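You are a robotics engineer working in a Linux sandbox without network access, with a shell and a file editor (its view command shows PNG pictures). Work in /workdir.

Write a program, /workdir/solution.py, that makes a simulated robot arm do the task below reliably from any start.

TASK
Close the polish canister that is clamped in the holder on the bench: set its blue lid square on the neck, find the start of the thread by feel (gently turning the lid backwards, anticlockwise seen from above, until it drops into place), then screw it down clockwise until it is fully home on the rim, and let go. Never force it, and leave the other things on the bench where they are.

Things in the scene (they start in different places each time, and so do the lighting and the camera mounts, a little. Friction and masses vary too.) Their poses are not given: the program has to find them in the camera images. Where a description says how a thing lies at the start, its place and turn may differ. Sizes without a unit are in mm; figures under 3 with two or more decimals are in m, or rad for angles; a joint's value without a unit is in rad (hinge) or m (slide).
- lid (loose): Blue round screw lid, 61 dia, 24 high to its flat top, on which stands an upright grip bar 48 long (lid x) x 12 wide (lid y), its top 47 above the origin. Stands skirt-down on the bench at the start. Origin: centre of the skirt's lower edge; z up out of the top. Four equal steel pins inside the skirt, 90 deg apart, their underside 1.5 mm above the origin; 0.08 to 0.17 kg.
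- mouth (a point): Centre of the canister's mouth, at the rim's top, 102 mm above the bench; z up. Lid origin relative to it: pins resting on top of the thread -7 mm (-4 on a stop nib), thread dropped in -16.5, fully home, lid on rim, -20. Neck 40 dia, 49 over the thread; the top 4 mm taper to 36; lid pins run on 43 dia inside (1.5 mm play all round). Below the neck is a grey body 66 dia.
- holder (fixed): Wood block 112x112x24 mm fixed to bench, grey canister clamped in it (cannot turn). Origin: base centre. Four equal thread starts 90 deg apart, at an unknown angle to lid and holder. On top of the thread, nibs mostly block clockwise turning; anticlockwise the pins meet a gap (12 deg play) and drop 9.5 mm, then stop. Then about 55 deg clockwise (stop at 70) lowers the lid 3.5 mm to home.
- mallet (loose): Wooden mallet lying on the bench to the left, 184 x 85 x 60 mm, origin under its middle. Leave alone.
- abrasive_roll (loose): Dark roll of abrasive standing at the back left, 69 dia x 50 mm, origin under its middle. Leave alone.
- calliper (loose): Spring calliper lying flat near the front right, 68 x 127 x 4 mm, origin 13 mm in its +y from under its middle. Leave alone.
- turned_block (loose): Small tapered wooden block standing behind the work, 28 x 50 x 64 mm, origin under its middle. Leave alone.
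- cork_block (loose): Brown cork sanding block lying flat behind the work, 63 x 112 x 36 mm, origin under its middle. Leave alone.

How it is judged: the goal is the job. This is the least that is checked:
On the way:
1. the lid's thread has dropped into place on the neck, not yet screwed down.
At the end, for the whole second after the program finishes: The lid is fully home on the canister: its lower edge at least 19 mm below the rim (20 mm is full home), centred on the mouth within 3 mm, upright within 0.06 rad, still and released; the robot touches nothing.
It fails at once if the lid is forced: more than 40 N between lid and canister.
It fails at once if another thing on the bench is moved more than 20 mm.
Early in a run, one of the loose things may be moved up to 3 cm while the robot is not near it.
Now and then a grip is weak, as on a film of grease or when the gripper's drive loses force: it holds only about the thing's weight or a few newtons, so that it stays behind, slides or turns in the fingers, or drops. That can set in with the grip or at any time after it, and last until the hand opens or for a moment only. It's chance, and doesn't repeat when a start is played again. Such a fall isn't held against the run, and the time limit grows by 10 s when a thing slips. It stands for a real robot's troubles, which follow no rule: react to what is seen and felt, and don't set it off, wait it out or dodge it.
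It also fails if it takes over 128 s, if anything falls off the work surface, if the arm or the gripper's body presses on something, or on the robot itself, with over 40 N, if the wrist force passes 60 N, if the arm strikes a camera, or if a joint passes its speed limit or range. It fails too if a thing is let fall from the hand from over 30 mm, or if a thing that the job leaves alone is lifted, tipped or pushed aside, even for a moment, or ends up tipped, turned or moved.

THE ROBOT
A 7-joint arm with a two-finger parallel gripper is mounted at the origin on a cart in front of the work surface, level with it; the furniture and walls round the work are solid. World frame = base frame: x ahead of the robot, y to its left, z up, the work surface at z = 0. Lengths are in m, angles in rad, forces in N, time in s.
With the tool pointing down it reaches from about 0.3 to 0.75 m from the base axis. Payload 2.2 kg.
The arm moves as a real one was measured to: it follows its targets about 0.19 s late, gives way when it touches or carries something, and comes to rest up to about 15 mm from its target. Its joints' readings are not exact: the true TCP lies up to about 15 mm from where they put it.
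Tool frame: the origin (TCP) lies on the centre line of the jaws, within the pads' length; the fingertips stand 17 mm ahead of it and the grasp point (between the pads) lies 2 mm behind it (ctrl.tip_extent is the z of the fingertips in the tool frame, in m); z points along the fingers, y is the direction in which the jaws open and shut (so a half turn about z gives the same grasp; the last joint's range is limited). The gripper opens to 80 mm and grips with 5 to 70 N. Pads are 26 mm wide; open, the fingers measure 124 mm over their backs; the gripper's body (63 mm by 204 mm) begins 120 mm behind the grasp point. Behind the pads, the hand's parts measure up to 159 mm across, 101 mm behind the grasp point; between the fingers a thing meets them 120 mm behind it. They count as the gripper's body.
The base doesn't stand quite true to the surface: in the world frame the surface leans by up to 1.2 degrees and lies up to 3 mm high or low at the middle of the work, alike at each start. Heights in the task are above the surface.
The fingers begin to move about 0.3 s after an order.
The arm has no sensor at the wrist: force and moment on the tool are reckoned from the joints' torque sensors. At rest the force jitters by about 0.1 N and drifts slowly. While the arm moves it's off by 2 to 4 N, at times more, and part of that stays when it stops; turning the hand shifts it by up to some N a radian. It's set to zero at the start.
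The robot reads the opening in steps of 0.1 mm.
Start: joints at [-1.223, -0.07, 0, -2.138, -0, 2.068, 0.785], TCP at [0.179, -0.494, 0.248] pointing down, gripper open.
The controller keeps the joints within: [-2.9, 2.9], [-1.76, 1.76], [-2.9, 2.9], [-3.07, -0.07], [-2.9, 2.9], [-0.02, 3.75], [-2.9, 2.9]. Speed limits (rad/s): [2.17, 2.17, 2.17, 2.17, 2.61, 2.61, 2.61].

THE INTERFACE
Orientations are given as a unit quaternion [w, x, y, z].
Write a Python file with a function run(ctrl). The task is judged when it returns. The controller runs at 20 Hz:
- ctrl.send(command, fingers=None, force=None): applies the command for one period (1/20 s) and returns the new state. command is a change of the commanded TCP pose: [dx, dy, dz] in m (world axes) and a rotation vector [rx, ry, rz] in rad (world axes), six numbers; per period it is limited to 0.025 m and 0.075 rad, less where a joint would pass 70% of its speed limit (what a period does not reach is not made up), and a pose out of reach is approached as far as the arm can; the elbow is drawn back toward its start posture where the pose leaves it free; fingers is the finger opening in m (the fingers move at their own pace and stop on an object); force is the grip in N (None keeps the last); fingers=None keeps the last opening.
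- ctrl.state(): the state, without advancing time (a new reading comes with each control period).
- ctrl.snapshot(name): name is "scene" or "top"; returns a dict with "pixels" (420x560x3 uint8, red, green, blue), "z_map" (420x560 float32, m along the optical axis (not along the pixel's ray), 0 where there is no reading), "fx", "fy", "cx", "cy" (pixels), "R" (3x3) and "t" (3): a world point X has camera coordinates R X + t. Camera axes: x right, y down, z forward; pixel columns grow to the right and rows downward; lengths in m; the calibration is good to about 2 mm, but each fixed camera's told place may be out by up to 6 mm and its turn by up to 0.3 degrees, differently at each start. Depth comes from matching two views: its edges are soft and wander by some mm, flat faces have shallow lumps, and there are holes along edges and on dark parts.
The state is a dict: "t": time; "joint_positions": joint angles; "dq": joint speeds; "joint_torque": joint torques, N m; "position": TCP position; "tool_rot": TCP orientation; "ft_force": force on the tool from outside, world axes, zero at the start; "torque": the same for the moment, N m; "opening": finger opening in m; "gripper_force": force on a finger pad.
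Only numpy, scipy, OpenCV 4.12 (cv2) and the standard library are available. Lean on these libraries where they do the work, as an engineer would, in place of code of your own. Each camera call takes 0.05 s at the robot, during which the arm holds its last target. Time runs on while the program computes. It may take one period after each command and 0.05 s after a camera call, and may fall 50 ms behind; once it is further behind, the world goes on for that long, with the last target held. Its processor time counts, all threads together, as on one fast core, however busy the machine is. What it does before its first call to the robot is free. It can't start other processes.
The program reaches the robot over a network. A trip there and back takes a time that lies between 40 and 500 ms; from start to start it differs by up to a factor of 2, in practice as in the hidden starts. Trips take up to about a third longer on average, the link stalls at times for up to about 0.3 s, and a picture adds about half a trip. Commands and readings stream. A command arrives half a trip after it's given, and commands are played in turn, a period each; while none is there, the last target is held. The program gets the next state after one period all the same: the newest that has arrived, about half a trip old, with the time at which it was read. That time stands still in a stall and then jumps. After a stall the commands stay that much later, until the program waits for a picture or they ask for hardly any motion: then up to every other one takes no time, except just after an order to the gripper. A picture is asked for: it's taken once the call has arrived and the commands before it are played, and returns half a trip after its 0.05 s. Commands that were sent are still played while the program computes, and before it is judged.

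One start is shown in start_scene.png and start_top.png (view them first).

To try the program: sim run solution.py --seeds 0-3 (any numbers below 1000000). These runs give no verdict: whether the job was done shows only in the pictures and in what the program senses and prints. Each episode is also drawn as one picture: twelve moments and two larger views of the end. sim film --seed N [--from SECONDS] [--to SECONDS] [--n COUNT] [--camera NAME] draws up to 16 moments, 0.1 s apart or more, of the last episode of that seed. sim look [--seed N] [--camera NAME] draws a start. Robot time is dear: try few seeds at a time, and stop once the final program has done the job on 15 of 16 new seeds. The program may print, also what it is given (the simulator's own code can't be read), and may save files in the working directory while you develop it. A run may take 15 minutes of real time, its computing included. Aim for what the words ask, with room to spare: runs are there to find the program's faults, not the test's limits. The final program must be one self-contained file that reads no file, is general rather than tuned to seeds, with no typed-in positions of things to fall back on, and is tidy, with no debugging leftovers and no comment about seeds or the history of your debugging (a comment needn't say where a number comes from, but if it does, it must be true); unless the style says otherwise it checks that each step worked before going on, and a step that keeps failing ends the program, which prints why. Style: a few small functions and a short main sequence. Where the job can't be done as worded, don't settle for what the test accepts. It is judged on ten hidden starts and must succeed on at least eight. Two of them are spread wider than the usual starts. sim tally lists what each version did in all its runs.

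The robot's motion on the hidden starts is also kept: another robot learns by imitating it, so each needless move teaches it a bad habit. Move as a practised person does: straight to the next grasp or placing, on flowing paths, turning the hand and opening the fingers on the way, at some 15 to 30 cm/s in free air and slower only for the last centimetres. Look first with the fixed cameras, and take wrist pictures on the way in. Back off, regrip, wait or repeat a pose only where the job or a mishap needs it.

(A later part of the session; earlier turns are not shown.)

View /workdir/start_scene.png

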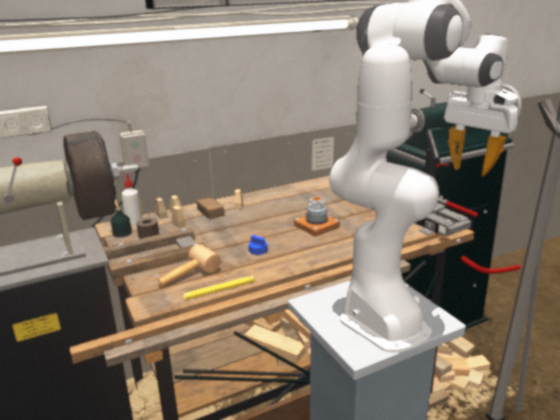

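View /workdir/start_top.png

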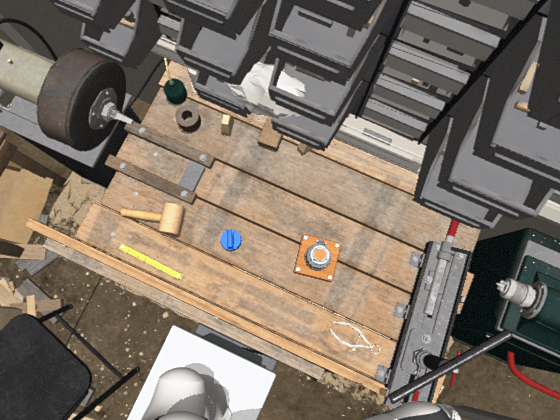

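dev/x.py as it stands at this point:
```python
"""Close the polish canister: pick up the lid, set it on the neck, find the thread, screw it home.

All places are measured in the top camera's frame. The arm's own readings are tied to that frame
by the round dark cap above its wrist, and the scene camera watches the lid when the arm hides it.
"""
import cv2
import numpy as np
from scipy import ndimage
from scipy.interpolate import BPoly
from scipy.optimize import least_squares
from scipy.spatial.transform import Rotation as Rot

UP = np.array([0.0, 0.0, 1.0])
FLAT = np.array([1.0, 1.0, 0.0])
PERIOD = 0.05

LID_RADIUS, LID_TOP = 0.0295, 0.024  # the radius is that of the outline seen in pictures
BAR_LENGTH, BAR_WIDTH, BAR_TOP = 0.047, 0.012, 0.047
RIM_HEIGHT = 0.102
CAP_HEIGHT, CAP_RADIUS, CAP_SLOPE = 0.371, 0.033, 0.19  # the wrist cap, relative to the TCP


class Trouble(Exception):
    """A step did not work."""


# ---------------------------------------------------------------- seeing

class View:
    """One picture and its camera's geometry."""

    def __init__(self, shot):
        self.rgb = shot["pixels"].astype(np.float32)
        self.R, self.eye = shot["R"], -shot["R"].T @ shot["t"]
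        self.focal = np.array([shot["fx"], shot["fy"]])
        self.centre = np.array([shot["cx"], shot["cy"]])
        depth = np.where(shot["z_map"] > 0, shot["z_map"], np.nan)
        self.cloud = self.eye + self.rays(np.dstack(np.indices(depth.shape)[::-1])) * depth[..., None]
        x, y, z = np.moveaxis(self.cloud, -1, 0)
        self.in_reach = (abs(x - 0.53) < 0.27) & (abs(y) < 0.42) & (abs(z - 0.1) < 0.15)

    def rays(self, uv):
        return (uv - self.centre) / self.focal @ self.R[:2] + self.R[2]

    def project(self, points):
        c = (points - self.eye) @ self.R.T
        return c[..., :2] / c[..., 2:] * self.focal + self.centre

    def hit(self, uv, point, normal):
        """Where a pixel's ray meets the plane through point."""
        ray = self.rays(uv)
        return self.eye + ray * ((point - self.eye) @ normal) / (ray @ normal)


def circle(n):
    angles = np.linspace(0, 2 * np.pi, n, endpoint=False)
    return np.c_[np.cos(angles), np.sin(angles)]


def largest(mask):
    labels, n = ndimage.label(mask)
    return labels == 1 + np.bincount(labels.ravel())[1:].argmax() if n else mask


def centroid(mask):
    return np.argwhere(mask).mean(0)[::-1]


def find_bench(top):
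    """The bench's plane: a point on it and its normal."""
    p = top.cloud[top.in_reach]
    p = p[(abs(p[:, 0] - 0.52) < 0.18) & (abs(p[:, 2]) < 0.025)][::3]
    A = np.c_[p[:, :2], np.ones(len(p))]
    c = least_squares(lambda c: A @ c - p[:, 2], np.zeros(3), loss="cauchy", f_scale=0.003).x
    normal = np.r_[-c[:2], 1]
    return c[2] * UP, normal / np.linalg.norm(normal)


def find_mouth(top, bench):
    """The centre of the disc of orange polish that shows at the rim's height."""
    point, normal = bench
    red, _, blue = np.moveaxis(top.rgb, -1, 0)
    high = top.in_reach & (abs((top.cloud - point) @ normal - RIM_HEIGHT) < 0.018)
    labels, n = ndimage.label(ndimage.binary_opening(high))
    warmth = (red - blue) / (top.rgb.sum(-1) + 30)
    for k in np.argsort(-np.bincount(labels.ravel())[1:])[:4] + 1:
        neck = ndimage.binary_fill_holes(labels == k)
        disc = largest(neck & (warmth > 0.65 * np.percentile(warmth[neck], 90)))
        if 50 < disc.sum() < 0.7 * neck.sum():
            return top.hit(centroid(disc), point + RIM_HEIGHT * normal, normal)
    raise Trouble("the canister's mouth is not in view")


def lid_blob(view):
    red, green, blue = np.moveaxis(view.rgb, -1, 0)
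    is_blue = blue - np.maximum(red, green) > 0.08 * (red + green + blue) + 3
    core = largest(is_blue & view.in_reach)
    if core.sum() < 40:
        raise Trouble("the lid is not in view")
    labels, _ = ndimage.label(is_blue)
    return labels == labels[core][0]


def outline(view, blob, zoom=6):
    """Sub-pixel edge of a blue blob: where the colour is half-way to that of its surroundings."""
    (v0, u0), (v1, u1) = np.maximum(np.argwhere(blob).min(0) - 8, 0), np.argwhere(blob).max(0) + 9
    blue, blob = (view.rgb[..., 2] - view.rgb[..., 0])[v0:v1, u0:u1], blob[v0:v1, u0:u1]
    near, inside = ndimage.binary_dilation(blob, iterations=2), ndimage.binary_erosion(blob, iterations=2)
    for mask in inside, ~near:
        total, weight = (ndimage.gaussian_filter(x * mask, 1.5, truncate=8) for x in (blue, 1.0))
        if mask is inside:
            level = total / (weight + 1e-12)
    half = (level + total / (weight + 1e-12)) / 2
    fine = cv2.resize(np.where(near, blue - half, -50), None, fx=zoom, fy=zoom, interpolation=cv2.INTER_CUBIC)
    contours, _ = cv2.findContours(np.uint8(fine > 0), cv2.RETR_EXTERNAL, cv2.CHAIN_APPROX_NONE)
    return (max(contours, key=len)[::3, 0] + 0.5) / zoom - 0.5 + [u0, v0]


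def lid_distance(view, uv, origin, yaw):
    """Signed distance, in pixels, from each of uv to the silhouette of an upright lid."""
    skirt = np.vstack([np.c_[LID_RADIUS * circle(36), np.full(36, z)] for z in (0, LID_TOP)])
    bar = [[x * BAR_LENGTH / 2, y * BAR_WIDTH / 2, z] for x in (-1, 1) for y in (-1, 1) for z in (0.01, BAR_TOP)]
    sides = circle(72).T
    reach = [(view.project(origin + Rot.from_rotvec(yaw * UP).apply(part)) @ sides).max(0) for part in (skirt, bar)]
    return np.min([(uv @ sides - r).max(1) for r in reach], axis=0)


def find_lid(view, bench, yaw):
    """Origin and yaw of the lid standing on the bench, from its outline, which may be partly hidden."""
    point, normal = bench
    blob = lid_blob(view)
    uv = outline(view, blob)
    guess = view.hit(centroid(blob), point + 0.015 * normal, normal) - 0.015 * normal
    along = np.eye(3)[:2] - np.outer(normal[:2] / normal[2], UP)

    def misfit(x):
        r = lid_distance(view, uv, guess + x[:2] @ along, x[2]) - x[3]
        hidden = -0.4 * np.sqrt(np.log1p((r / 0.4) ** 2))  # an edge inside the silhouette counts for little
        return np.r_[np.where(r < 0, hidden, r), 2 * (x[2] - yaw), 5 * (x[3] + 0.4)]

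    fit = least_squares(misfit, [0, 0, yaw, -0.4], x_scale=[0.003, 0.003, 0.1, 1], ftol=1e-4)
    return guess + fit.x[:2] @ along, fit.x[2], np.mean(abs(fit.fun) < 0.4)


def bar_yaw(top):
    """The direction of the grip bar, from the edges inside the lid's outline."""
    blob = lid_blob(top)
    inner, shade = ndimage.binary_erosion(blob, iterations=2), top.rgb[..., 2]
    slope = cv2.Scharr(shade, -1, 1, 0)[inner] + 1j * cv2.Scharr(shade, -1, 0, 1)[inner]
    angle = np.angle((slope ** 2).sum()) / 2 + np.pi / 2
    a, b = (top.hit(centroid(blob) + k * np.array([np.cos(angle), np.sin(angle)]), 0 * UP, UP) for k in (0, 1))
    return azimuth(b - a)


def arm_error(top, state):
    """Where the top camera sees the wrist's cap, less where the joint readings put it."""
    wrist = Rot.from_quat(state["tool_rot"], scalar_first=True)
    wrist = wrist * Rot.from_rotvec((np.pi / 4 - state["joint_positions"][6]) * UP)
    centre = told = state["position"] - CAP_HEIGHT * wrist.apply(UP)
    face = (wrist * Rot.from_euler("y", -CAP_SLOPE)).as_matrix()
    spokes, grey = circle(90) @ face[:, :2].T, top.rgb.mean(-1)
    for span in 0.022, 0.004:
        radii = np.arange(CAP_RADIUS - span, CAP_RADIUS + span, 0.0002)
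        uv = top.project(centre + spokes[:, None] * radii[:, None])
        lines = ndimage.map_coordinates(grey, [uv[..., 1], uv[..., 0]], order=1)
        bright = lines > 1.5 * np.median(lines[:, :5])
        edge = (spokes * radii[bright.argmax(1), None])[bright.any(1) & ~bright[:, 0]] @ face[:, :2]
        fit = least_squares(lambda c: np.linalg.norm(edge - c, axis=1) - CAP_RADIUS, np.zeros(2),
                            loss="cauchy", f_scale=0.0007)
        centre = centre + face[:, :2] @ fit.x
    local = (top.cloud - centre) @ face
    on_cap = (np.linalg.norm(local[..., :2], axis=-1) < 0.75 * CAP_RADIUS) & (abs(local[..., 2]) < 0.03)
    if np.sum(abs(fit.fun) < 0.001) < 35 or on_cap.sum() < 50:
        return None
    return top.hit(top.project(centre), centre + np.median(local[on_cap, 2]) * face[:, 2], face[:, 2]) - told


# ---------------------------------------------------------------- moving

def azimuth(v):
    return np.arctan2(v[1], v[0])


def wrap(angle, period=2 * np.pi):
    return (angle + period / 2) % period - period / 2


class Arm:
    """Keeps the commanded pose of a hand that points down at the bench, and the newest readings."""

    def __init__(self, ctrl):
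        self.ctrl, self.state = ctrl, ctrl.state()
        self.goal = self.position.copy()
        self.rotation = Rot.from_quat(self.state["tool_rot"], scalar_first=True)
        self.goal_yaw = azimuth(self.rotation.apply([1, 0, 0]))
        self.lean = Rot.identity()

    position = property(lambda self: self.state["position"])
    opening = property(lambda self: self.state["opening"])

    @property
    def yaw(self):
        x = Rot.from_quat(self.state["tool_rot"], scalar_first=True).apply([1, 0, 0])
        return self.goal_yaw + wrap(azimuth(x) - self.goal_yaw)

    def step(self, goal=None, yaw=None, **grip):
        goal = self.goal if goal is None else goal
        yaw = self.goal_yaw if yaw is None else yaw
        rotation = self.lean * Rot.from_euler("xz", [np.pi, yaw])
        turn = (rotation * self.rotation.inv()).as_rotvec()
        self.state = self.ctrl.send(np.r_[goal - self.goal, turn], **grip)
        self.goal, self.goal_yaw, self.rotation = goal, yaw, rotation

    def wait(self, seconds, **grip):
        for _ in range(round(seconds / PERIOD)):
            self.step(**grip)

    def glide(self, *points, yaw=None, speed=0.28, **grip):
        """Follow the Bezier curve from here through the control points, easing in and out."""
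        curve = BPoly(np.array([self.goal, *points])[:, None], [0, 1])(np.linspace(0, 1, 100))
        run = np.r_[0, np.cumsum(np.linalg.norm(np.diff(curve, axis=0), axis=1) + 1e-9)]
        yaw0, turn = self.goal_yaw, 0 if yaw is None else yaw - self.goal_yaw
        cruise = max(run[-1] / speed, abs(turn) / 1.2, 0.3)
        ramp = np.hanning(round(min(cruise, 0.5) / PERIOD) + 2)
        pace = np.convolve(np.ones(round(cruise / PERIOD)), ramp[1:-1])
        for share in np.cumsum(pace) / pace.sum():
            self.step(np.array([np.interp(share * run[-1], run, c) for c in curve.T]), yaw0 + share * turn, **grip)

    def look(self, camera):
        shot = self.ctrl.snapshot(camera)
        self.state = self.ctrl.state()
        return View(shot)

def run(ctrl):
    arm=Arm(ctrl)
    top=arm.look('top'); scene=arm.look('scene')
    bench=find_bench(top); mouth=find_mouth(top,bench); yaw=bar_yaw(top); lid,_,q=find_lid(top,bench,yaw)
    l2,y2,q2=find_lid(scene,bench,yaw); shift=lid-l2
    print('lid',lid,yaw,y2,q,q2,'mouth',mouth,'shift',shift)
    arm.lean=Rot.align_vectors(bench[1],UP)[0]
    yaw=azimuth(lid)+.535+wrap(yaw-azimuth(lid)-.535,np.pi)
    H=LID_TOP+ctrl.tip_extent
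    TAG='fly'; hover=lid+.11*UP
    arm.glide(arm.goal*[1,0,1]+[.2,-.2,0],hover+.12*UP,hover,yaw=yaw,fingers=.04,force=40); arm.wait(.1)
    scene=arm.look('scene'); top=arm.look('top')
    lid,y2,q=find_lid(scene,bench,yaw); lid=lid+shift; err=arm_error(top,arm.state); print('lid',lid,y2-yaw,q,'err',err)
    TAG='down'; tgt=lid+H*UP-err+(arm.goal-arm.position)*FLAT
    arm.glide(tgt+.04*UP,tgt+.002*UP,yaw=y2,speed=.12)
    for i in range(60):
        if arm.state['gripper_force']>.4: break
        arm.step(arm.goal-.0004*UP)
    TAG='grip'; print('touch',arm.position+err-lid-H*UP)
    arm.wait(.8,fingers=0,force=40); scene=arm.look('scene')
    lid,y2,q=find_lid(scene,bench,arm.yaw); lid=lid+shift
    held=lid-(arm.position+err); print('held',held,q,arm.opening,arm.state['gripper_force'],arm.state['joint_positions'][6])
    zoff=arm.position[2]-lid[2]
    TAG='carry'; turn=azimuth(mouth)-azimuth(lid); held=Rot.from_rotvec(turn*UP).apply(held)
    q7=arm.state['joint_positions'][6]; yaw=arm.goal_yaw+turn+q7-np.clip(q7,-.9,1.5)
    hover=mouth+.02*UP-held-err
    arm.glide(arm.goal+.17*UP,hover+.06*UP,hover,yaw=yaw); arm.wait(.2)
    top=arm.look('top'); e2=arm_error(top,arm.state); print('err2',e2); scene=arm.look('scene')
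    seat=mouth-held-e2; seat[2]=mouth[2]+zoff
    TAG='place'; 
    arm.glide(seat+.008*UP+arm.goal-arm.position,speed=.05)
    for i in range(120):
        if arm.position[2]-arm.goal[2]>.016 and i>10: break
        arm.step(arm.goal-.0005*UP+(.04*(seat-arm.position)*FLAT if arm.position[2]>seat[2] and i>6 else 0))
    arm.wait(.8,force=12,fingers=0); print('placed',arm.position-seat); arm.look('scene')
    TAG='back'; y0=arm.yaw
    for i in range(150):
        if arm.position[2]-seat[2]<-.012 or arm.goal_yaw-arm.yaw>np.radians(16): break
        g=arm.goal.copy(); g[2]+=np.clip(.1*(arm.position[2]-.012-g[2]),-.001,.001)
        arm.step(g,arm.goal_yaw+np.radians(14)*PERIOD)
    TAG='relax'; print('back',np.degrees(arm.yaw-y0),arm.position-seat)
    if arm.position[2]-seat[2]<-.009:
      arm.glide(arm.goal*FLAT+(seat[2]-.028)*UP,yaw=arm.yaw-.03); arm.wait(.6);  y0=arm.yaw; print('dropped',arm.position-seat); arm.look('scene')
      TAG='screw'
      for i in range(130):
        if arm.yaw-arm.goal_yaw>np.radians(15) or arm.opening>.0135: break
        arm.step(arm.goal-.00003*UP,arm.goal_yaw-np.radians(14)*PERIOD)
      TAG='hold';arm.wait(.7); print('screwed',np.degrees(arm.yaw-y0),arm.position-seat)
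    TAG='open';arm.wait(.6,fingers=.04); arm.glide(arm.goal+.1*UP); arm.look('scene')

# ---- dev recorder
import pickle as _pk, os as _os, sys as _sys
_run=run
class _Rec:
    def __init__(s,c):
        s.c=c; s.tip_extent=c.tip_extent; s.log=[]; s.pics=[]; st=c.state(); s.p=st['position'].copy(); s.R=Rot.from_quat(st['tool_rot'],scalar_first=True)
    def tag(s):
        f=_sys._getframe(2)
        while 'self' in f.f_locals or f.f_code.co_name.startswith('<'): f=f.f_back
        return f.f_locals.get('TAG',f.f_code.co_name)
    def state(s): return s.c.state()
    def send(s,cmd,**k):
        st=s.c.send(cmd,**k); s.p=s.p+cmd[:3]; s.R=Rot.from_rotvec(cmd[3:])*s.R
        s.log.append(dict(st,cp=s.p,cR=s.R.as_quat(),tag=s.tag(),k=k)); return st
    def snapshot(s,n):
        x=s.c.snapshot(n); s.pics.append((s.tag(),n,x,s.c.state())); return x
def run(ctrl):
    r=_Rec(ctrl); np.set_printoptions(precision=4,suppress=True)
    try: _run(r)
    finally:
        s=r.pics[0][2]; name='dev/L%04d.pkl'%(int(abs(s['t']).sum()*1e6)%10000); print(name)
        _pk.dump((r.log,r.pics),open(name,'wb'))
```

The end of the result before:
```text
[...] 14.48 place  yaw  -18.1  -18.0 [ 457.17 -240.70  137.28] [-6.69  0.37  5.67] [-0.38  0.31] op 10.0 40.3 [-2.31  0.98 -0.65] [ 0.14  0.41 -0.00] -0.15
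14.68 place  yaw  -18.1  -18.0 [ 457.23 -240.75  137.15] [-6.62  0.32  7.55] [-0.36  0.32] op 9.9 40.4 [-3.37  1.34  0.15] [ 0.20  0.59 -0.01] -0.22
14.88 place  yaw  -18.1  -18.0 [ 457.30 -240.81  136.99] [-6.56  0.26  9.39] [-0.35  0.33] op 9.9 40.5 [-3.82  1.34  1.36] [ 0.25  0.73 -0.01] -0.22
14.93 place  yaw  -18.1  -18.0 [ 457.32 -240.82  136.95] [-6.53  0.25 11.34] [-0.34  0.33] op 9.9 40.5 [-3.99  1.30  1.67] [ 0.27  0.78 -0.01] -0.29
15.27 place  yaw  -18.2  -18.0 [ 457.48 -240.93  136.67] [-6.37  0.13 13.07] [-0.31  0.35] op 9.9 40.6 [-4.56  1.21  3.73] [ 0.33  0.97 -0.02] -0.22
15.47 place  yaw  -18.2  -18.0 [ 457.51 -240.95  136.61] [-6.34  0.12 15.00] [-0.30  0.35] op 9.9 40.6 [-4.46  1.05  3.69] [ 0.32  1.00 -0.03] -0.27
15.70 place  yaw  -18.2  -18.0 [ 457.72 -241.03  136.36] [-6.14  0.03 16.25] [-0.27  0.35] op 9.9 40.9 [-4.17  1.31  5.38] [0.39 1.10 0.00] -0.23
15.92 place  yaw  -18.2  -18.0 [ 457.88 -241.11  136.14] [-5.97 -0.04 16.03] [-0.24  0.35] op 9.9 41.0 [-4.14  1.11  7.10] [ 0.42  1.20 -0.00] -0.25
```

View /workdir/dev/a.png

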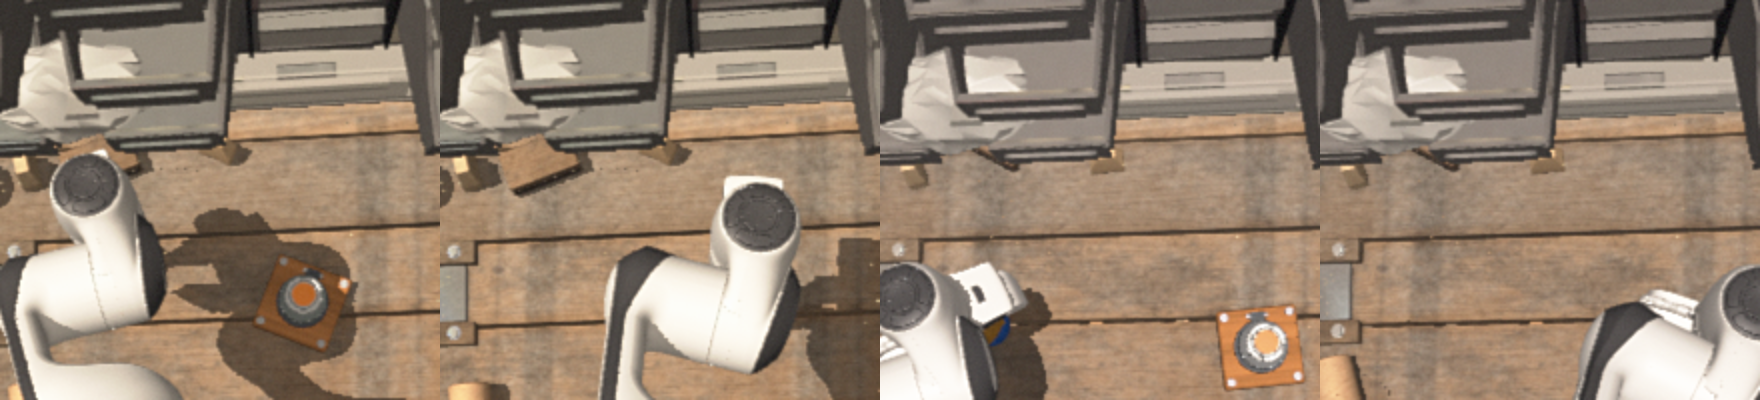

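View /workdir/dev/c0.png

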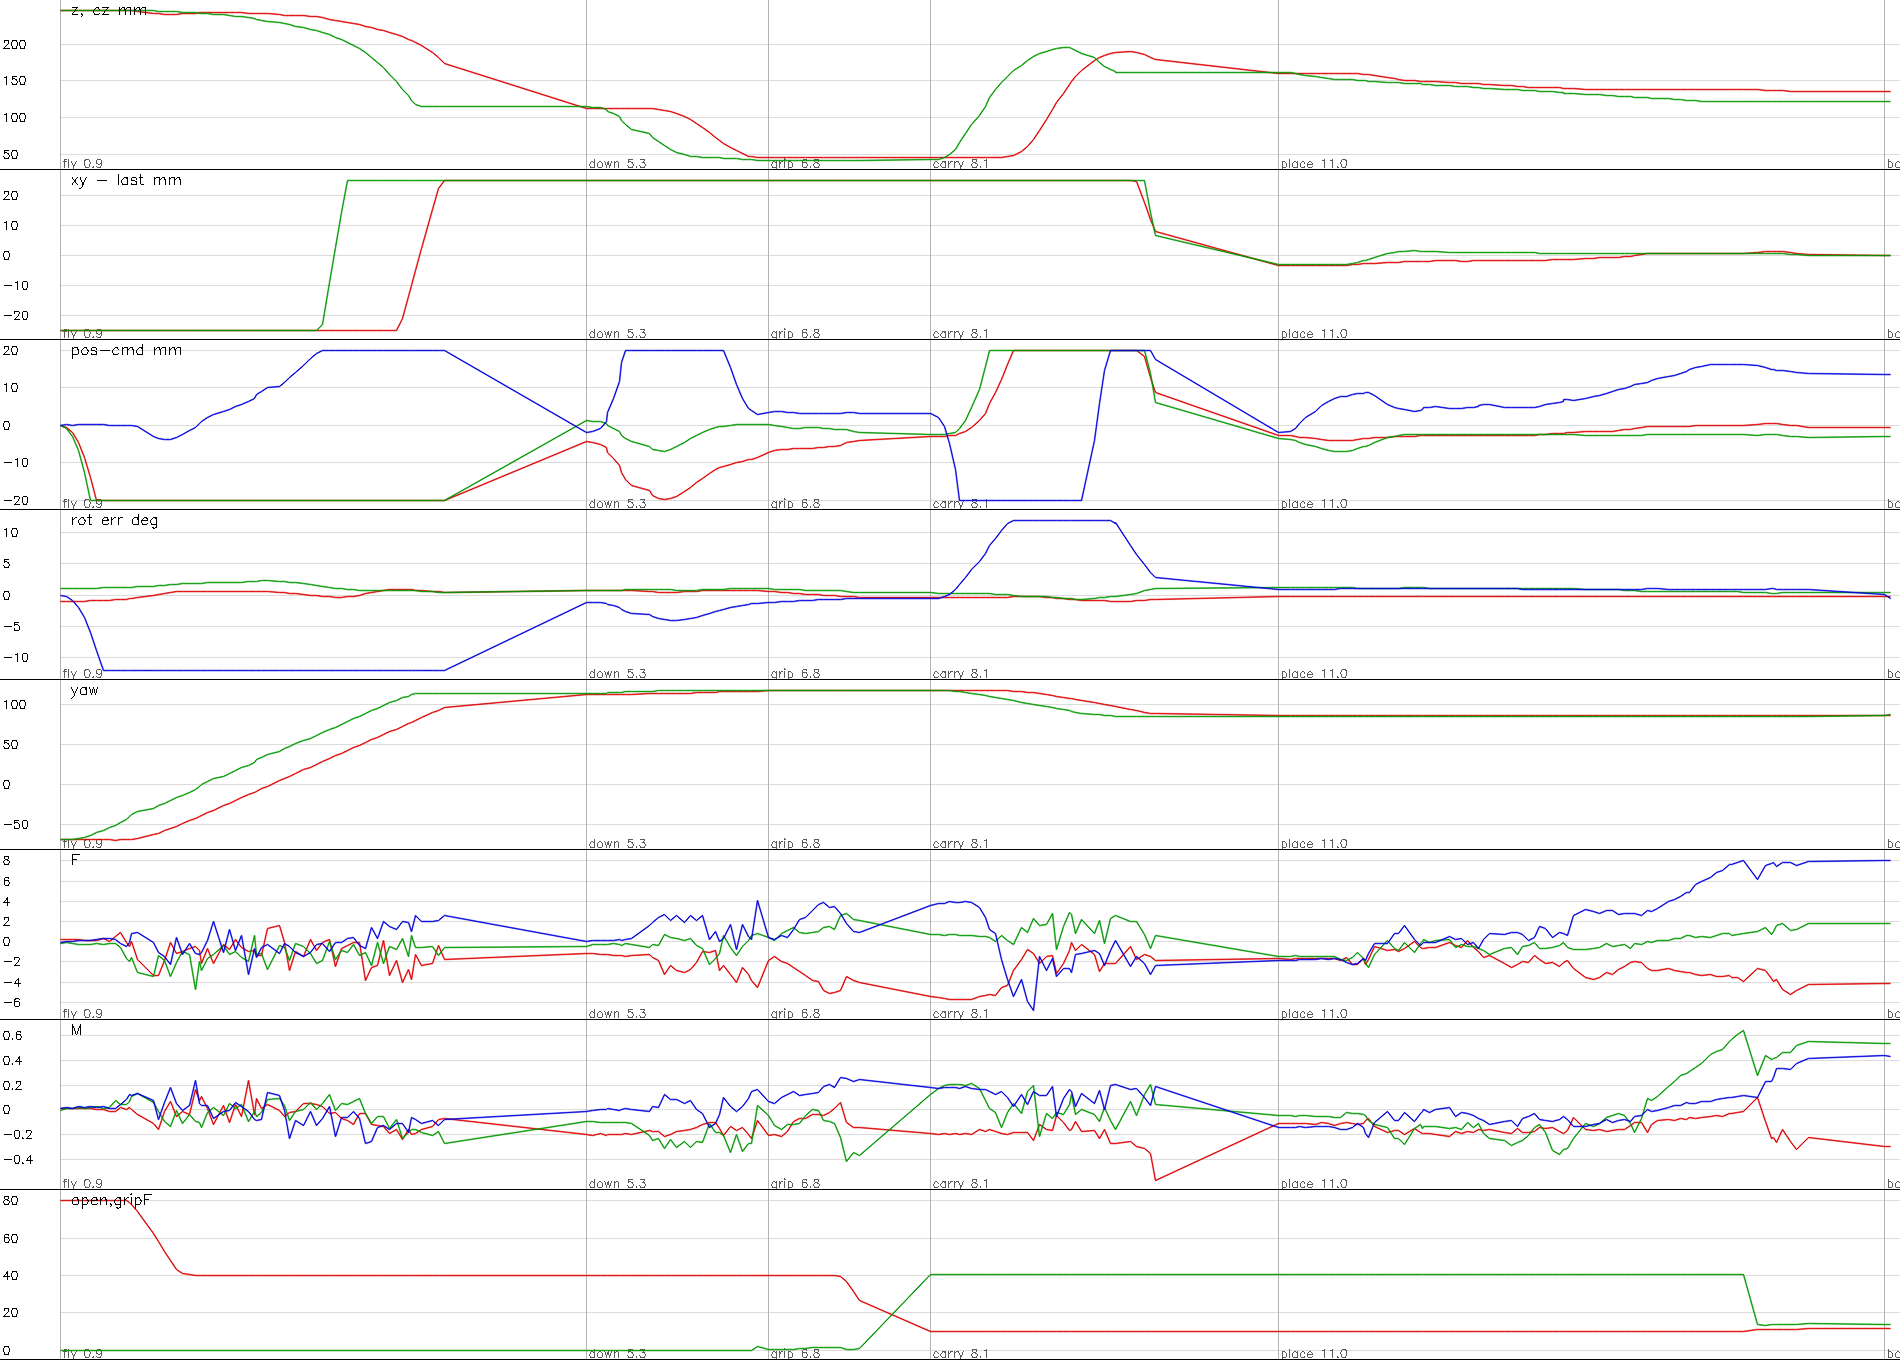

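```bash
cd /workdir; cat > solution.py <<'E'
"""Close the polish canister: fetch the lid, set it on the neck, feel for the thread, screw it home.

Places are measured in the top camera's frame. The arm's readings are tied to that frame through
the round dark cap above its wrist; the scene camera watches the lid while the arm covers it.
"""
import cv2
import numpy as np
from scipy import ndimage
from scipy.interpolate import BPoly
from scipy.optimize import least_squares
from scipy.spatial.transform import Rotation as Rot

UP, FLAT = np.array([0.0, 0.0, 1.0]), np.array([1.0, 1.0, 0.0])
DEG, PERIOD = np.pi / 180, 0.05

LID_RADIUS, LID_TOP = 0.0295, 0.024  # the radius is that of the outline in pictures
BAR_LENGTH, BAR_WIDTH, BAR_TOP = 0.047, 0.012, 0.047
RIM_HEIGHT = 0.102
CAP_HEIGHT, CAP_RADIUS, CAP_SLOPE = 0.371, 0.033, 0.19  # the wrist's cap, above the TCP

OPEN, EMPTY, PRIED = 0.040, 0.006, 0.0145  # finger openings: for the bar, lid lost, bar twisted
FIRM, LIGHT = 30, 10  # grips; the light one gives way before a turn could force the lid
PRESS = 0.011  # how far below the hand its target is kept: some 7 N on the lid
LEAD = 12 * DEG  # the most that a turn's target may run ahead of the hand
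ON_NECK, DROPPED, HOME = 0.0045, 0.011, 0.017  # least depths of the lid's edge below the rim
SCREW_TURN = 60 * DEG


class Trouble(Exception):
    """A step did not work."""


def azimuth(v):
    return np.arctan2(v[1], v[0])


def wrap(angle, period=2 * np.pi):
    return (angle + period / 2) % period - period / 2


def circle(n):
    angles = np.linspace(0, 2 * np.pi, n, endpoint=False)
    return np.c_[np.cos(angles), np.sin(angles)]


# ------------------------------------------------------------------ seeing

class View:
    """One picture with its camera's geometry; nudge corrects the camera's told place."""

    def __init__(self, shot, nudge=0.0):
        self.rgb = shot["pixels"].astype(np.float32)
        self.R, self.eye = shot["R"], nudge - shot["R"].T @ shot["t"]
        self.focal = np.array([shot["fx"], shot["fy"]])
        self.centre = np.array([shot["cx"], shot["cy"]])
        depth = np.where(shot["z_map"] > 0, shot["z_map"], np.nan)
        self.cloud = self.eye + self.rays(np.dstack(np.indices(depth.shape)[::-1])) * depth[..., None]
        x, y, z = np.moveaxis(self.cloud, -1, 0)
        self.in_reach = (abs(x - 0.53) < 0.27) & (abs(y) < 0.42) & (abs(z - 0.1) < 0.15)

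    def rays(self, uv):
        return (uv - self.centre) / self.focal @ self.R[:2] + self.R[2]

    def project(self, points):
        c = (points - self.eye) @ self.R.T
        return c[..., :2] / c[..., 2:] * self.focal + self.centre

    def hit(self, uv, point, normal):
        """Where a pixel's ray meets the plane through point."""
        ray = self.rays(uv)
        return self.eye + ray * ((point - self.eye) @ normal) / (ray @ normal)


def largest(mask):
    labels, n = ndimage.label(mask)
    return labels == 1 + np.bincount(labels.ravel())[1:].argmax() if n else mask


def centroid(mask):
    return np.argwhere(mask).mean(0)[::-1]


def find_bench(top):
    """The bench's plane: a point on it and its normal."""
    p = top.cloud[top.in_reach]
    p = p[(abs(p[:, 0] - 0.52) < 0.18) & (abs(p[:, 2]) < 0.025)][::3]
    terms = np.c_[p[:, :2], np.ones(len(p))]
    c = least_squares(lambda c: terms @ c - p[:, 2], np.zeros(3), loss="cauchy", f_scale=0.003).x
    normal = np.r_[-c[:2], 1]
    return c[2] * UP, normal / np.linalg.norm(normal)


def find_mouth(top, point, normal):
    """The centre of the disc of orange polish that shows at the rim's height."""
    high = top.in_reach & (abs((top.cloud - point) @ normal - RIM_HEIGHT) < 0.018)
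    labels, _ = ndimage.label(ndimage.binary_opening(high))
    warmth = (top.rgb[..., 0] - top.rgb[..., 2]) / (top.rgb.sum(-1) + 30)
    for k in np.argsort(-np.bincount(labels.ravel())[1:])[:4] + 1:
        neck = ndimage.binary_fill_holes(labels == k)
        disc = largest(neck & (warmth > 0.65 * np.percentile(warmth[neck], 90)))
        if 50 < disc.sum() < min(170, 0.7 * neck.sum()):
            return top.hit(centroid(disc), point + RIM_HEIGHT * normal, normal)
    raise Trouble("the canister's mouth is not in view")


def lid_blob(view):
    red, green, blue = np.moveaxis(view.rgb, -1, 0)
    is_blue = blue - np.maximum(red, green) > 0.08 * (red + green + blue) + 3
    core = largest(is_blue & view.in_reach)
    if core.sum() < 40:
        raise Trouble("the lid is not in view")
    labels, _ = ndimage.label(is_blue)
    return labels == labels[core][0]


def outline(view, blob, zoom=6):
    """Sub-pixel edge of a blue blob: where its colour is half-way to that of its surroundings."""
    (v0, u0), (v1, u1) = np.maximum(np.argwhere(blob).min(0) - 8, 0), np.argwhere(blob).max(0) + 9
    blue, blob = (view.rgb[..., 2] - view.rgb[..., 0])[v0:v1, u0:u1], blob[v0:v1, u0:u1]

    def level(mask):
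        total, weight = (ndimage.gaussian_filter(x * mask, 1.5, truncate=8) for x in (blue, 1.0))
        return total / (weight + 1e-12)

    near = ndimage.binary_dilation(blob, iterations=2)
    excess = blue - (level(ndimage.binary_erosion(blob, iterations=2)) + level(~near)) / 2
    fine = cv2.resize(np.where(near, excess, -50), None, fx=zoom, fy=zoom, interpolation=cv2.INTER_CUBIC)
    contours, _ = cv2.findContours(np.uint8(fine > 0), cv2.RETR_EXTERNAL, cv2.CHAIN_APPROX_NONE)
    return (max(contours, key=len)[::3, 0] + 0.5) / zoom - 0.5 + [u0, v0]


def silhouette_distance(view, uv, origin, yaw):
    """Signed distance, in pixels, from each of uv to the silhouette of an upright lid."""
    skirt = np.vstack([np.c_[LID_RADIUS * circle(36), np.full(36, z)] for z in (0, LID_TOP)])
    bar = [[x * BAR_LENGTH / 2, y * BAR_WIDTH / 2, z] for x in (-1, 1) for y in (-1, 1) for z in (0.01, BAR_TOP)]
    sides, turn = circle(72).T, Rot.from_rotvec(yaw * UP)
    extents = [(view.project(origin + turn.apply(part)) @ sides).max(0) for part in (skirt, bar)]
    return np.min([(uv @ sides - extent).max(1) for extent in extents], axis=0)


def fit_lid(view, point, normal, yaws, match=0.5):
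    """Origin and yaw of the lid standing on a plane, from its outline, which may be partly hidden."""
    blob = lid_blob(view)
    uv = outline(view, blob)
    guess = view.hit(centroid(blob), point + 0.015 * normal, normal) - 0.015 * normal
    along = np.eye(3)[:2] - np.outer(normal[:2] / normal[2], UP)

    def misfit(x, yaw):
        r = silhouette_distance(view, uv, guess + x[:2] @ along, x[2]) + x[3]
        hidden = -0.4 * np.sqrt(np.log1p((r / 0.4) ** 2))  # an edge inside the silhouette counts for little
        return np.r_[np.where(r < 0, hidden, r), 2 * (x[2] - yaw), 5 * (x[3] - 0.4)]

    fit = min((least_squares(misfit, [0, 0, yaw, 0.4], x_scale=[0.003, 0.003, 0.1, 1], ftol=1e-3, args=(yaw,))
               for yaw in yaws), key=lambda fit: fit.cost)
    if np.mean(abs(fit.fun) < 0.4) < match:
        raise Trouble("the lid is not seen standing upright")
    return guess + fit.x[:2] @ along, fit.x[2]


def bar_yaw(top):
    """The direction of the grip bar, from the edges inside the lid's outline."""
    blob = lid_blob(top)
    inner, shade = ndimage.binary_erosion(blob, iterations=2), top.rgb[..., 2]
    slope = cv2.Scharr(shade, -1, 1, 0)[inner] + 1j * cv2.Scharr(shade, -1, 0, 1)[inner]
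    angle = np.angle((slope ** 2).sum()) / 2 + np.pi / 2
    a, b = (top.hit(centroid(blob) + k * np.array([np.cos(angle), np.sin(angle)]), 0 * UP, UP) for k in (0, 1))
    return azimuth(b - a)


def arm_error(top, arm):
    """Where the top camera sees the wrist's cap, less where the joints put it; None if it is hidden."""
    wrist = arm.tool * Rot.from_rotvec((np.pi / 4 - arm.wrist) * UP)
    centre = told = arm.position - CAP_HEIGHT * wrist.apply(UP)
    face = (wrist * Rot.from_euler("y", -CAP_SLOPE)).as_matrix()
    spokes, grey = circle(90) @ face[:, :2].T, top.rgb.mean(-1)
    for span in 0.022, 0.004:
        radii = np.arange(CAP_RADIUS - span, CAP_RADIUS + span, 0.0002)
        uv = top.project(centre + spokes[:, None] * radii[:, None])
        lines = ndimage.map_coordinates(grey, [uv[..., 1], uv[..., 0]], order=1)
        bright = lines > 1.5 * np.median(lines[:, :5])
        edge = (spokes * radii[bright.argmax(1), None])[bright.any(1) & ~bright[:, 0]] @ face[:, :2]
        if len(edge) < 35:
            return None
        fit = least_squares(lambda c: np.linalg.norm(edge - c, axis=1) - CAP_RADIUS, np.zeros(2),
                            loss="cauchy", f_scale=0.0007)
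        centre = centre + face[:, :2] @ fit.x
    local = (top.cloud - centre) @ face
    on_cap = (np.linalg.norm(local[..., :2], axis=-1) < 0.75 * CAP_RADIUS) & (abs(local[..., 2]) < 0.03)
    if np.sum(abs(fit.fun) < 0.001) < 35 or on_cap.sum() < 50:
        return None
    return top.hit(top.project(centre), centre + np.median(local[on_cap, 2]) * face[:, 2], face[:, 2]) - told


class Site:
    """What the first pictures show: the bench, the mouth, the lid, and the scene camera's offset."""

    def __init__(self, arm):
        top, scene = arm.look("top"), arm.look("scene")
        self.bench = find_bench(top)
        self.mouth = find_mouth(top, *self.bench)
        self.see_lid_from_top(top)
        offset = self.lid - fit_lid(scene, *self.bench, [self.lid_yaw])[0]
        ray = self.lid - scene.eye
        self.nudge = offset - ray * (offset @ ray) / (ray @ ray)

    def see_lid_from_top(self, top):
        point, normal = self.bench
        self.lid_on_neck = np.nanmedian((top.cloud[lid_blob(top)] - point) @ normal) > 0.09
        self.lid_yaw = bar_yaw(top)
        self.lid, _ = fit_lid(top, self.mouth - 0.007 * UP if self.lid_on_neck else point, normal, [self.lid_yaw])

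    def see_lid_from_side(self, arm, yaws, match=0.5):
        scene = arm.look("scene", self.nudge)
        lid, yaw = fit_lid(scene, *self.bench, yaws, match)
        if np.nanmedian(scene.cloud[lid_blob(scene)][:, 2]) > lid[2] + 0.05:
            raise Trouble("the lid is not on the bench")
        self.lid, self.lid_yaw = lid, yaw


# ------------------------------------------------------------------ moving

class Arm:
    """A hand that points at the bench: its commanded pose (goal, goal_yaw) and its newest readings."""

    def __init__(self, ctrl):
        self.ctrl, self.state = ctrl, ctrl.state()
        self.goal, self.goal_rotation = self.position.copy(), self.tool
        self.goal_yaw = azimuth(self.tool.apply([1, 0, 0]))
        self.lean = Rot.identity()  # the bench's tilt
        self.error = np.zeros(3)  # where the top camera sees the hand, less its reading
        self.slack = np.zeros(3)  # where the free hand comes to rest, less its target
        self.grip_height = LID_TOP + ctrl.tip_extent  # TCP over the lid's origin, fingertips on its top

    position = property(lambda self: self.state["position"])
    opening = property(lambda self: self.state["opening"])
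    wrist = property(lambda self: self.state["joint_positions"][6])
    tool = property(lambda self: Rot.from_quat(self.state["tool_rot"], scalar_first=True))
    yaw = property(lambda self: self.goal_yaw + wrap(azimuth(self.tool.apply([1, 0, 0])) - self.goal_yaw))

    def step(self, goal, yaw, **grip):
        rotation = self.lean * Rot.from_euler("xz", [np.pi, yaw])
        turn = (rotation * self.goal_rotation.inv()).as_rotvec()
        self.state = self.ctrl.send(np.r_[goal - self.goal, turn], **grip)
        self.goal, self.goal_yaw, self.goal_rotation = goal, yaw, rotation

    def wait(self, seconds, **grip):
        for _ in range(round(seconds / PERIOD)):
            self.step(self.goal, self.goal_yaw, **grip)

    def glide(self, *points, yaw=None, speed=0.28, holding=False, **grip):
        """Follow the Bezier curve through the control points, easing in and out; brake if a held lid is lost."""
        curve = BPoly(np.array([self.goal, *points])[:, None], [0, 1])(np.linspace(0, 1, 100))
        length = np.r_[0, np.cumsum(np.linalg.norm(np.diff(curve, axis=0), axis=1) + 1e-9)]
        yaw0, turn = self.goal_yaw, 0 if yaw is None else yaw - self.goal_yaw
        cruise = max(length[-1] / speed, abs(turn) / 1.2, 0.3)
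        pace = np.convolve(np.ones(round(cruise / PERIOD)), np.hanning(round(min(cruise, 0.5) / PERIOD) + 2)[1:-1])
        share, throttle = 0.0, 1.0
        for stride in pace / pace.sum():
            if holding and self.opening < EMPTY:
                throttle -= 0.2
                if throttle < 0.1:
                    break
            share += throttle * stride
            self.step(np.array([np.interp(share * length[-1], length, c) for c in curve.T]), yaw0 + share * turn, **grip)
        if holding:
            self.check_hold()

    def check_hold(self):
        if self.opening < EMPTY:
            raise Trouble("the lid is not in the fingers")

    def look(self, camera, nudge=0.0):
        shot = self.ctrl.snapshot(camera)
        self.state = self.ctrl.state()
        return View(shot, nudge)

    def locate(self):
        """With the hand at rest in free air, update error and slack; says whether the wrist was seen."""
        error = arm_error(self.look("top"), self)
        self.slack = self.position - self.goal
        if error is not None:
            self.error = error
        return error is not None

    def pressing(self):
        """The target that presses down where the hand is; the arm yields outwards, so it lies inwards."""
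        outwards = self.position * FLAT / np.linalg.norm(self.position[:2])
        return self.position - self.slack - PRESS * (UP + 0.3 * outwards)


def close_fingers(arm, force):
    arm.wait(0.7, fingers=0.0, force=force)


def regrip(arm):
    """Loosen and retake the resting lid, so that the fingertips settle on its top again."""
    arm.wait(0.6, fingers=0.022)
    close_fingers(arm, LIGHT)
    arm.wait(0.5)
    arm.check_hold()


# ------------------------------------------------------------------ the steps

def reach_lid(arm, site):
    """Fly to just above the lid, look again, and come down until the fingertips rest on it."""
    middle = azimuth(site.lid) + np.pi / 4 - 0.3  # leaves the last joint room to turn both ways
    yaw = middle + wrap(site.lid_yaw - middle, np.pi)
    hover = site.lid + 0.11 * UP
    hover[0] = min(hover[0], 0.58)  # further out, the shelves hide the wrist from the top camera
    arm.glide(hover * FLAT + max(arm.goal[2], hover[2] + 0.05) * UP, hover, yaw=yaw, fingers=OPEN)
    arm.wait(0.1)
    if not site.lid_on_neck:
        site.see_lid_from_side(arm, [yaw])
        yaw = site.lid_yaw
    if not arm.locate():
        raise Trouble("the wrist is not in view")
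    touch = site.lid + arm.grip_height * UP - arm.error - arm.slack
    arm.glide(touch + 0.05 * UP, touch + 0.03 * UP, touch - 0.006 * UP, yaw=yaw, speed=0.12)


def grasp_lid(arm, site):
    """Grip the bar on the bench; returns the lid's origin in the tool's frame."""
    for _ in range(3):
        close_fingers(arm, FIRM)
        site.see_lid_from_side(arm, [arm.goal_yaw], match=0.3)
        arm.check_hold()
        if arm.opening < PRIED and arm.state["gripper_force"] > 0.7 * FIRM:
            return arm.tool.inv().apply(site.lid - arm.error - arm.position)
        print("the grip is not firm: taking it again")
        arm.wait(0.6, fingers=0.03)
    raise Trouble("no firm grip on the bar")


def set_on_neck(arm, site, held):
    """Carry the lid over and lower it on; returns the TCP's reading with the lid's edge level with the rim."""
    swing = azimuth(site.mouth) - azimuth(site.lid)  # with the last joint still, held stays true
    yaw = arm.goal_yaw + swing + arm.wrist - np.clip(arm.wrist, -1.0, 1.65)
    hover = site.mouth + 0.022 * UP - arm.error - (Rot.from_rotvec(swing * UP) * arm.tool).apply(held)
    error_before = arm.error
    arm.glide(arm.goal + 0.12 * UP, hover + 0.05 * UP, hover, yaw=yaw, holding=True)
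    arm.wait(0.2)
    arm.locate()
    arm.check_hold()
    level = site.mouth - arm.tool.apply(held) - arm.error
    level[2] += (arm.error - error_before)[2] / 2  # the camera's heights are no surer than the joints'
    aim = level - arm.slack
    arm.glide(aim + 0.018 * UP, aim, aim - (0.004 + PRESS) * UP, speed=0.035, holding=True, fingers=0.0, force=LIGHT)
    arm.wait(0.4)
    return level[2]


def take_on_neck(arm, site):
    """Grip a lid that lies on the neck already; returns the same as set_on_neck."""
    close_fingers(arm, LIGHT)
    arm.wait(0.5)
    return site.mouth[2] + arm.grip_height - arm.error[2]


def slide_onto_neck(arm, level):
    """The lid stands on the rim: circle outwards under light pressure until it slips over the neck."""
    regrip(arm)
    centre = arm.goal
    for t in np.arange(0, 8, PERIOD):
        if level - arm.position[2] > ON_NECK:
            return
        arm.step(centre + 0.0018 * t * np.array([np.cos(np.pi * t), np.sin(np.pi * t), 0]), arm.goal_yaw)
    raise Trouble("the lid does not go over the neck")


def press_and_turn(arm, rate, follow=True):
    """One period of turning under light pressure, the hand going along with the lid sideways."""
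    arm.check_hold()
    pull = 0.1 * (arm.pressing() - arm.goal)
    yaw = np.clip(arm.goal_yaw + rate * PERIOD, min(arm.goal_yaw, arm.yaw - LEAD * (1 + (rate < 0))),
                  max(arm.goal_yaw, arm.yaw + LEAD))
    arm.step(arm.goal + (pull if follow else pull * UP), yaw)


def find_thread(arm, level):
    """Turn anticlockwise until the lid drops; returns the yaw at which it did."""
    first = start = arm.yaw
    for _ in range(300):
        depth = level - arm.position[2]
        if depth > DROPPED:
            return arm.yaw - (3 * DEG if arm.yaw - first < DEG else 0)  # set straight into a gap: take its middle
        if arm.yaw - start > 110 * DEG or arm.wrist < -2.8:
            break
        if arm.opening > PRIED:
            print("the bar twists in the fingers: taking it again")
            regrip(arm)
        elif depth < ON_NECK and arm.yaw - start > 15 * DEG:
            print("the lid stands high: feeling for the neck")
            slide_onto_neck(arm, level)
            start = arm.yaw
        press_and_turn(arm, 20 * DEG, follow=depth > ON_NECK)
    raise Trouble("the lid did not drop into the thread")


def screw_home(arm, level, gap):
    """Let the lid sink into the gap, then turn it clockwise until it sinks no further."""
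    arm.glide(arm.goal * FLAT + (level - 0.0165 - PRESS - arm.slack[2]) * UP, yaw=gap + 3 * DEG)
    end, trace, regrips = gap - SCREW_TURN, [], 0
    for _ in range(300):
        press_and_turn(arm, np.clip(5 * (end - arm.goal_yaw), -35 * DEG, 35 * DEG))
        trace.append((arm.yaw, level - arm.position[2]))
        if arm.opening > PRIED:
            if regrips == 2:
                break
            print("the bar twists in the fingers: taking it again")
            regrips += 1
            regrip(arm)
        elif arm.yaw < end + 4 * DEG:
            depth = trace[-1][1]
            sinking = depth - next(d for yaw, d in trace[::-1] if yaw > arm.yaw + 6 * DEG)
            if sinking < 0.00025 and depth > HOME:
                print(f"home: {1000 * depth:.1f} mm below the rim after {(gap - arm.yaw) / DEG:.0f} degrees")
                return
            if end < gap - SCREW_TURN - 10 * DEG:
                break
            end -= 6 * DEG
    raise Trouble("the lid did not screw fully home")


def let_go(arm):
    """Take the pressure off while the fingers open, then rise clear."""
    arm.glide(arm.position - arm.slack, fingers=OPEN)
    arm.glide(arm.goal + 0.07 * UP, speed=0.2)


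def look_for_lid(arm, site):
    """After a mishap: find the lid from the side, or else swing the arm out of the top camera's way."""
    if arm.opening > EMPTY or arm.goal[2] < 0.1:
        let_go(arm)
    try:
        site.see_lid_from_side(arm, np.arange(4) * np.pi / 4, match=0.75)
        site.lid_on_neck = False
    except Trouble:
        swing = azimuth(site.mouth) - 0.6 - azimuth(arm.goal)
        aside = 0.42 * np.array([np.cos(azimuth(site.mouth) - 0.6), np.sin(azimuth(site.mouth) - 0.6), 0]) + 0.3 * UP
        arm.glide(arm.goal * FLAT + 0.3 * UP, aside, yaw=arm.goal_yaw + swing, fingers=OPEN)
        site.see_lid_from_top(arm.look("top"))


def start_thread(arm, site):
    """Get the lid from wherever it is into the thread, starting afresh after a mishap."""
    for attempt in range(4):
        if attempt:
            look_for_lid(arm, site)
        try:
            reach_lid(arm, site)
            level = take_on_neck(arm, site) if site.lid_on_neck else set_on_neck(arm, site, grasp_lid(arm, site))
            return level, find_thread(arm, level)
        except Trouble as trouble:
            print(f"try {attempt + 1}: {trouble}")
    raise Trouble("four tries failed")


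def run(ctrl):
    arm = Arm(ctrl)
    try:
        site = Site(arm)
        arm.lean = Rot.align_vectors(site.bench[1], UP)[0]
        level, gap = start_thread(arm, site)
        screw_home(arm, level, gap)
    except Trouble as trouble:
        print(f"stopping: {trouble}")
    if arm.opening < OPEN / 2:
        let_go(arm)
E
cat > dev/sum.py <<'E'
import sys,pickle; sys.path.insert(0,'.')
from solution import *
np.set_printoptions(precision=1,suppress=True,linewidth=200)
W,H=620,300; ims=[]
for f in sys.argv[1:]:
    log,pics=pickle.load(open(f,'rb'))[:2]
    L=[l for l in log if l['tag'] in('press_and_turn','screw_home','regrip','slide_onto_neck','let_go')]
    im=np.full((H,W,3),255,'u1')
    if L:
      R=Rot.from_quat([l['tool_rot'] for l in L],scalar_first=True); y=np.degrees(np.unwrap(R.as_euler('xyz')[:,2])); y-=y.max(); z=np.array([l['position'][2] for l in L])*1e3; z-=z.min()
      op=np.array([l['opening'] for l in L])*1e3; F=np.array([l['ft_force'] for l in L])
      X=(W-20+y*5).astype(int); f_=lambda v:(H-15-np.clip(v,-1,19)*14).astype(int)
      for g in range(0,20,2): cv2.line(im,(0,int(f_(g))),(W,int(f_(g))),(225,)*3); cv2.putText(im,str(g),(0,int(f_(g))),0,.35,(0,0,0))
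      for g in range(0,120,10): cv2.line(im,(W-20-5*g,0),(W-20-5*g,H),(225,)*3); cv2.putText(im,str(-g),(W-30-5*g,H-2),0,.35,(0,0,0))
      for v,c in((F[:,2],(255,200,200)),(op,(0,160,0)),(z,(0,0,220))): cv2.polylines(im,[np.c_[X,f_(v)].astype('i4')],False,c,1,cv2.LINE_AA)
      m=np.array([l['tag']=='press_and_turn' for l in L]); P=np.array([l['position'] for l in L])+R.apply([0,0,.03])
      if m.sum()>5:
        A=np.concatenate([np.c_[np.eye(2),-r[:2,:2]] for r in R[m].as_matrix()]); x=np.linalg.lstsq(A,P[m,:2].ravel(),rcond=None)[0]
        first=P[0,:2]+R[0].as_matrix()[:2,:2]@x[2:]-x[:2]
        print(f,'ecc',x[2:]*1e3,'first off',first*1e3,'q7 %.2f..%.2f'%(min(l['joint_positions'][6] for l in L),max(l['joint_positions'][6] for l in L)))
    cv2.putText(im,f,(30,15),0,.5,(0,0,0)); ims.append(im)
ims+=[ims[0]*0]*(-len(ims)%3)
cv2.imwrite('dev/a.png',np.vstack([np.hstack(ims[i:i+3]) for i in range(0,len(ims),3)]))
E
cat > dev/dbg.py <<'E'

_son=set_on_neck
def set_on_neck(arm,site,held):
    d=Rot.from_rotvec(-azimuth(site.lid)*UP).apply(arm.tool.apply(held))
    print('lid',site.lid,'mouth',site.mouth,'held rad/tan',d*1e3,'tool',held*1e3,'relyaw %.0f'%np.degrees(arm.yaw-azimuth(site.lid)),'err',arm.error*1e3,'pad',arm.state['gripper_force'])
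    lv=_son(arm,site,held); print('err2',arm.error*1e3,'slack',arm.slack*1e3,'depth %.1f'%((lv-arm.position[2])*1e3)); return lv
E
cat solution.py dev/dbg.py dev/rec.py > dev/x.py; sim run dev/x.py --seeds 4-6
```

```text
seed 4: ran (31.15 s, 0.14 s of it while the program computed)
  peaks (forces smoothed over 0.04 s; joint_speed as a share of its limit): {'wrist_N': 14.25, 'joint_speed': 0.38}
  printed:
    lid [ 0.3997  0.2039 -0.0113] mouth [ 0.6083 -0.0341  0.0889] held rad/tan [  1.2833  11.1459 -42.3623] tool [  3.1461 -10.2363  42.4942] relyaw 14 err [ -3.6199   3.1792 -12.0194] pad 30.529076788807288
    err2 [ -4.5876   2.6397 -14.4764] slack [-3.5948 -4.7081 -7.3592] depth 1.4
    the lid stands high: feeling for the neck
    the bar twists in the fingers: taking it again
    the bar twists in the fingers: taking it again
    stopping: the lid did not screw fully home
    dev/L5291.pkl
seed 5: ran (29.5 s, 0.08 s of it while the program computed)
  peaks (forces smoothed over 0.04 s; joint_speed as a share of its limit): {'wrist_N': 11.6, 'joint_speed': 0.4}
  printed:
    lid [ 0.4745  0.159  -0.0017] mouth [ 0.6846 -0.2057  0.0968] held rad/tan [ -4.5653   0.0041 -41.1077] tool [ 0.5623 -5.1142 41.0392] relyaw 104 err [-1.0892  0.328  -4.7685] pad 30.39245286374353
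    err2 [-1.0892  0.328  -4.7685] slack [-2.4538 -1.8926 -6.0558] depth -0.9
    the lid stands high: feeling for the neck
    stopping: the lid did not screw fully home
    dev/L3751.pkl
seed 6: ran (23.36 s, 0.08 s of it while the program computed)
  peaks (forces smoothed over 0.04 s; joint_speed as a share of its limit): {'wrist_N': 13.34, 'joint_speed': 0.34}
  printed:
    lid [ 0.5312  0.1888 -0.0002] mouth [ 0.4891 -0.173   0.0957] held rad/tan [  2.5233   8.4295 -41.4253] tool [ 2.0582 -8.3556 41.4659] relyaw 2 err [-2.3709  0.6426 -4.2316] pad 30.491635920479894
    err2 [-0.8024 -0.0478 -2.1075] slack [-7.2954 -1.2157 -3.1062] depth 2.5
    home: 18.4 mm below the rim after 57 degrees
    dev/L8972.pkl
seed 4 drawn, picture: /workdir/pics/film_11_4.png
seed 5 drawn, picture: /workdir/pics/film_11_5.png
seed 6 drawn, picture: /workdir/pics/film_11_6.png
3 run
```

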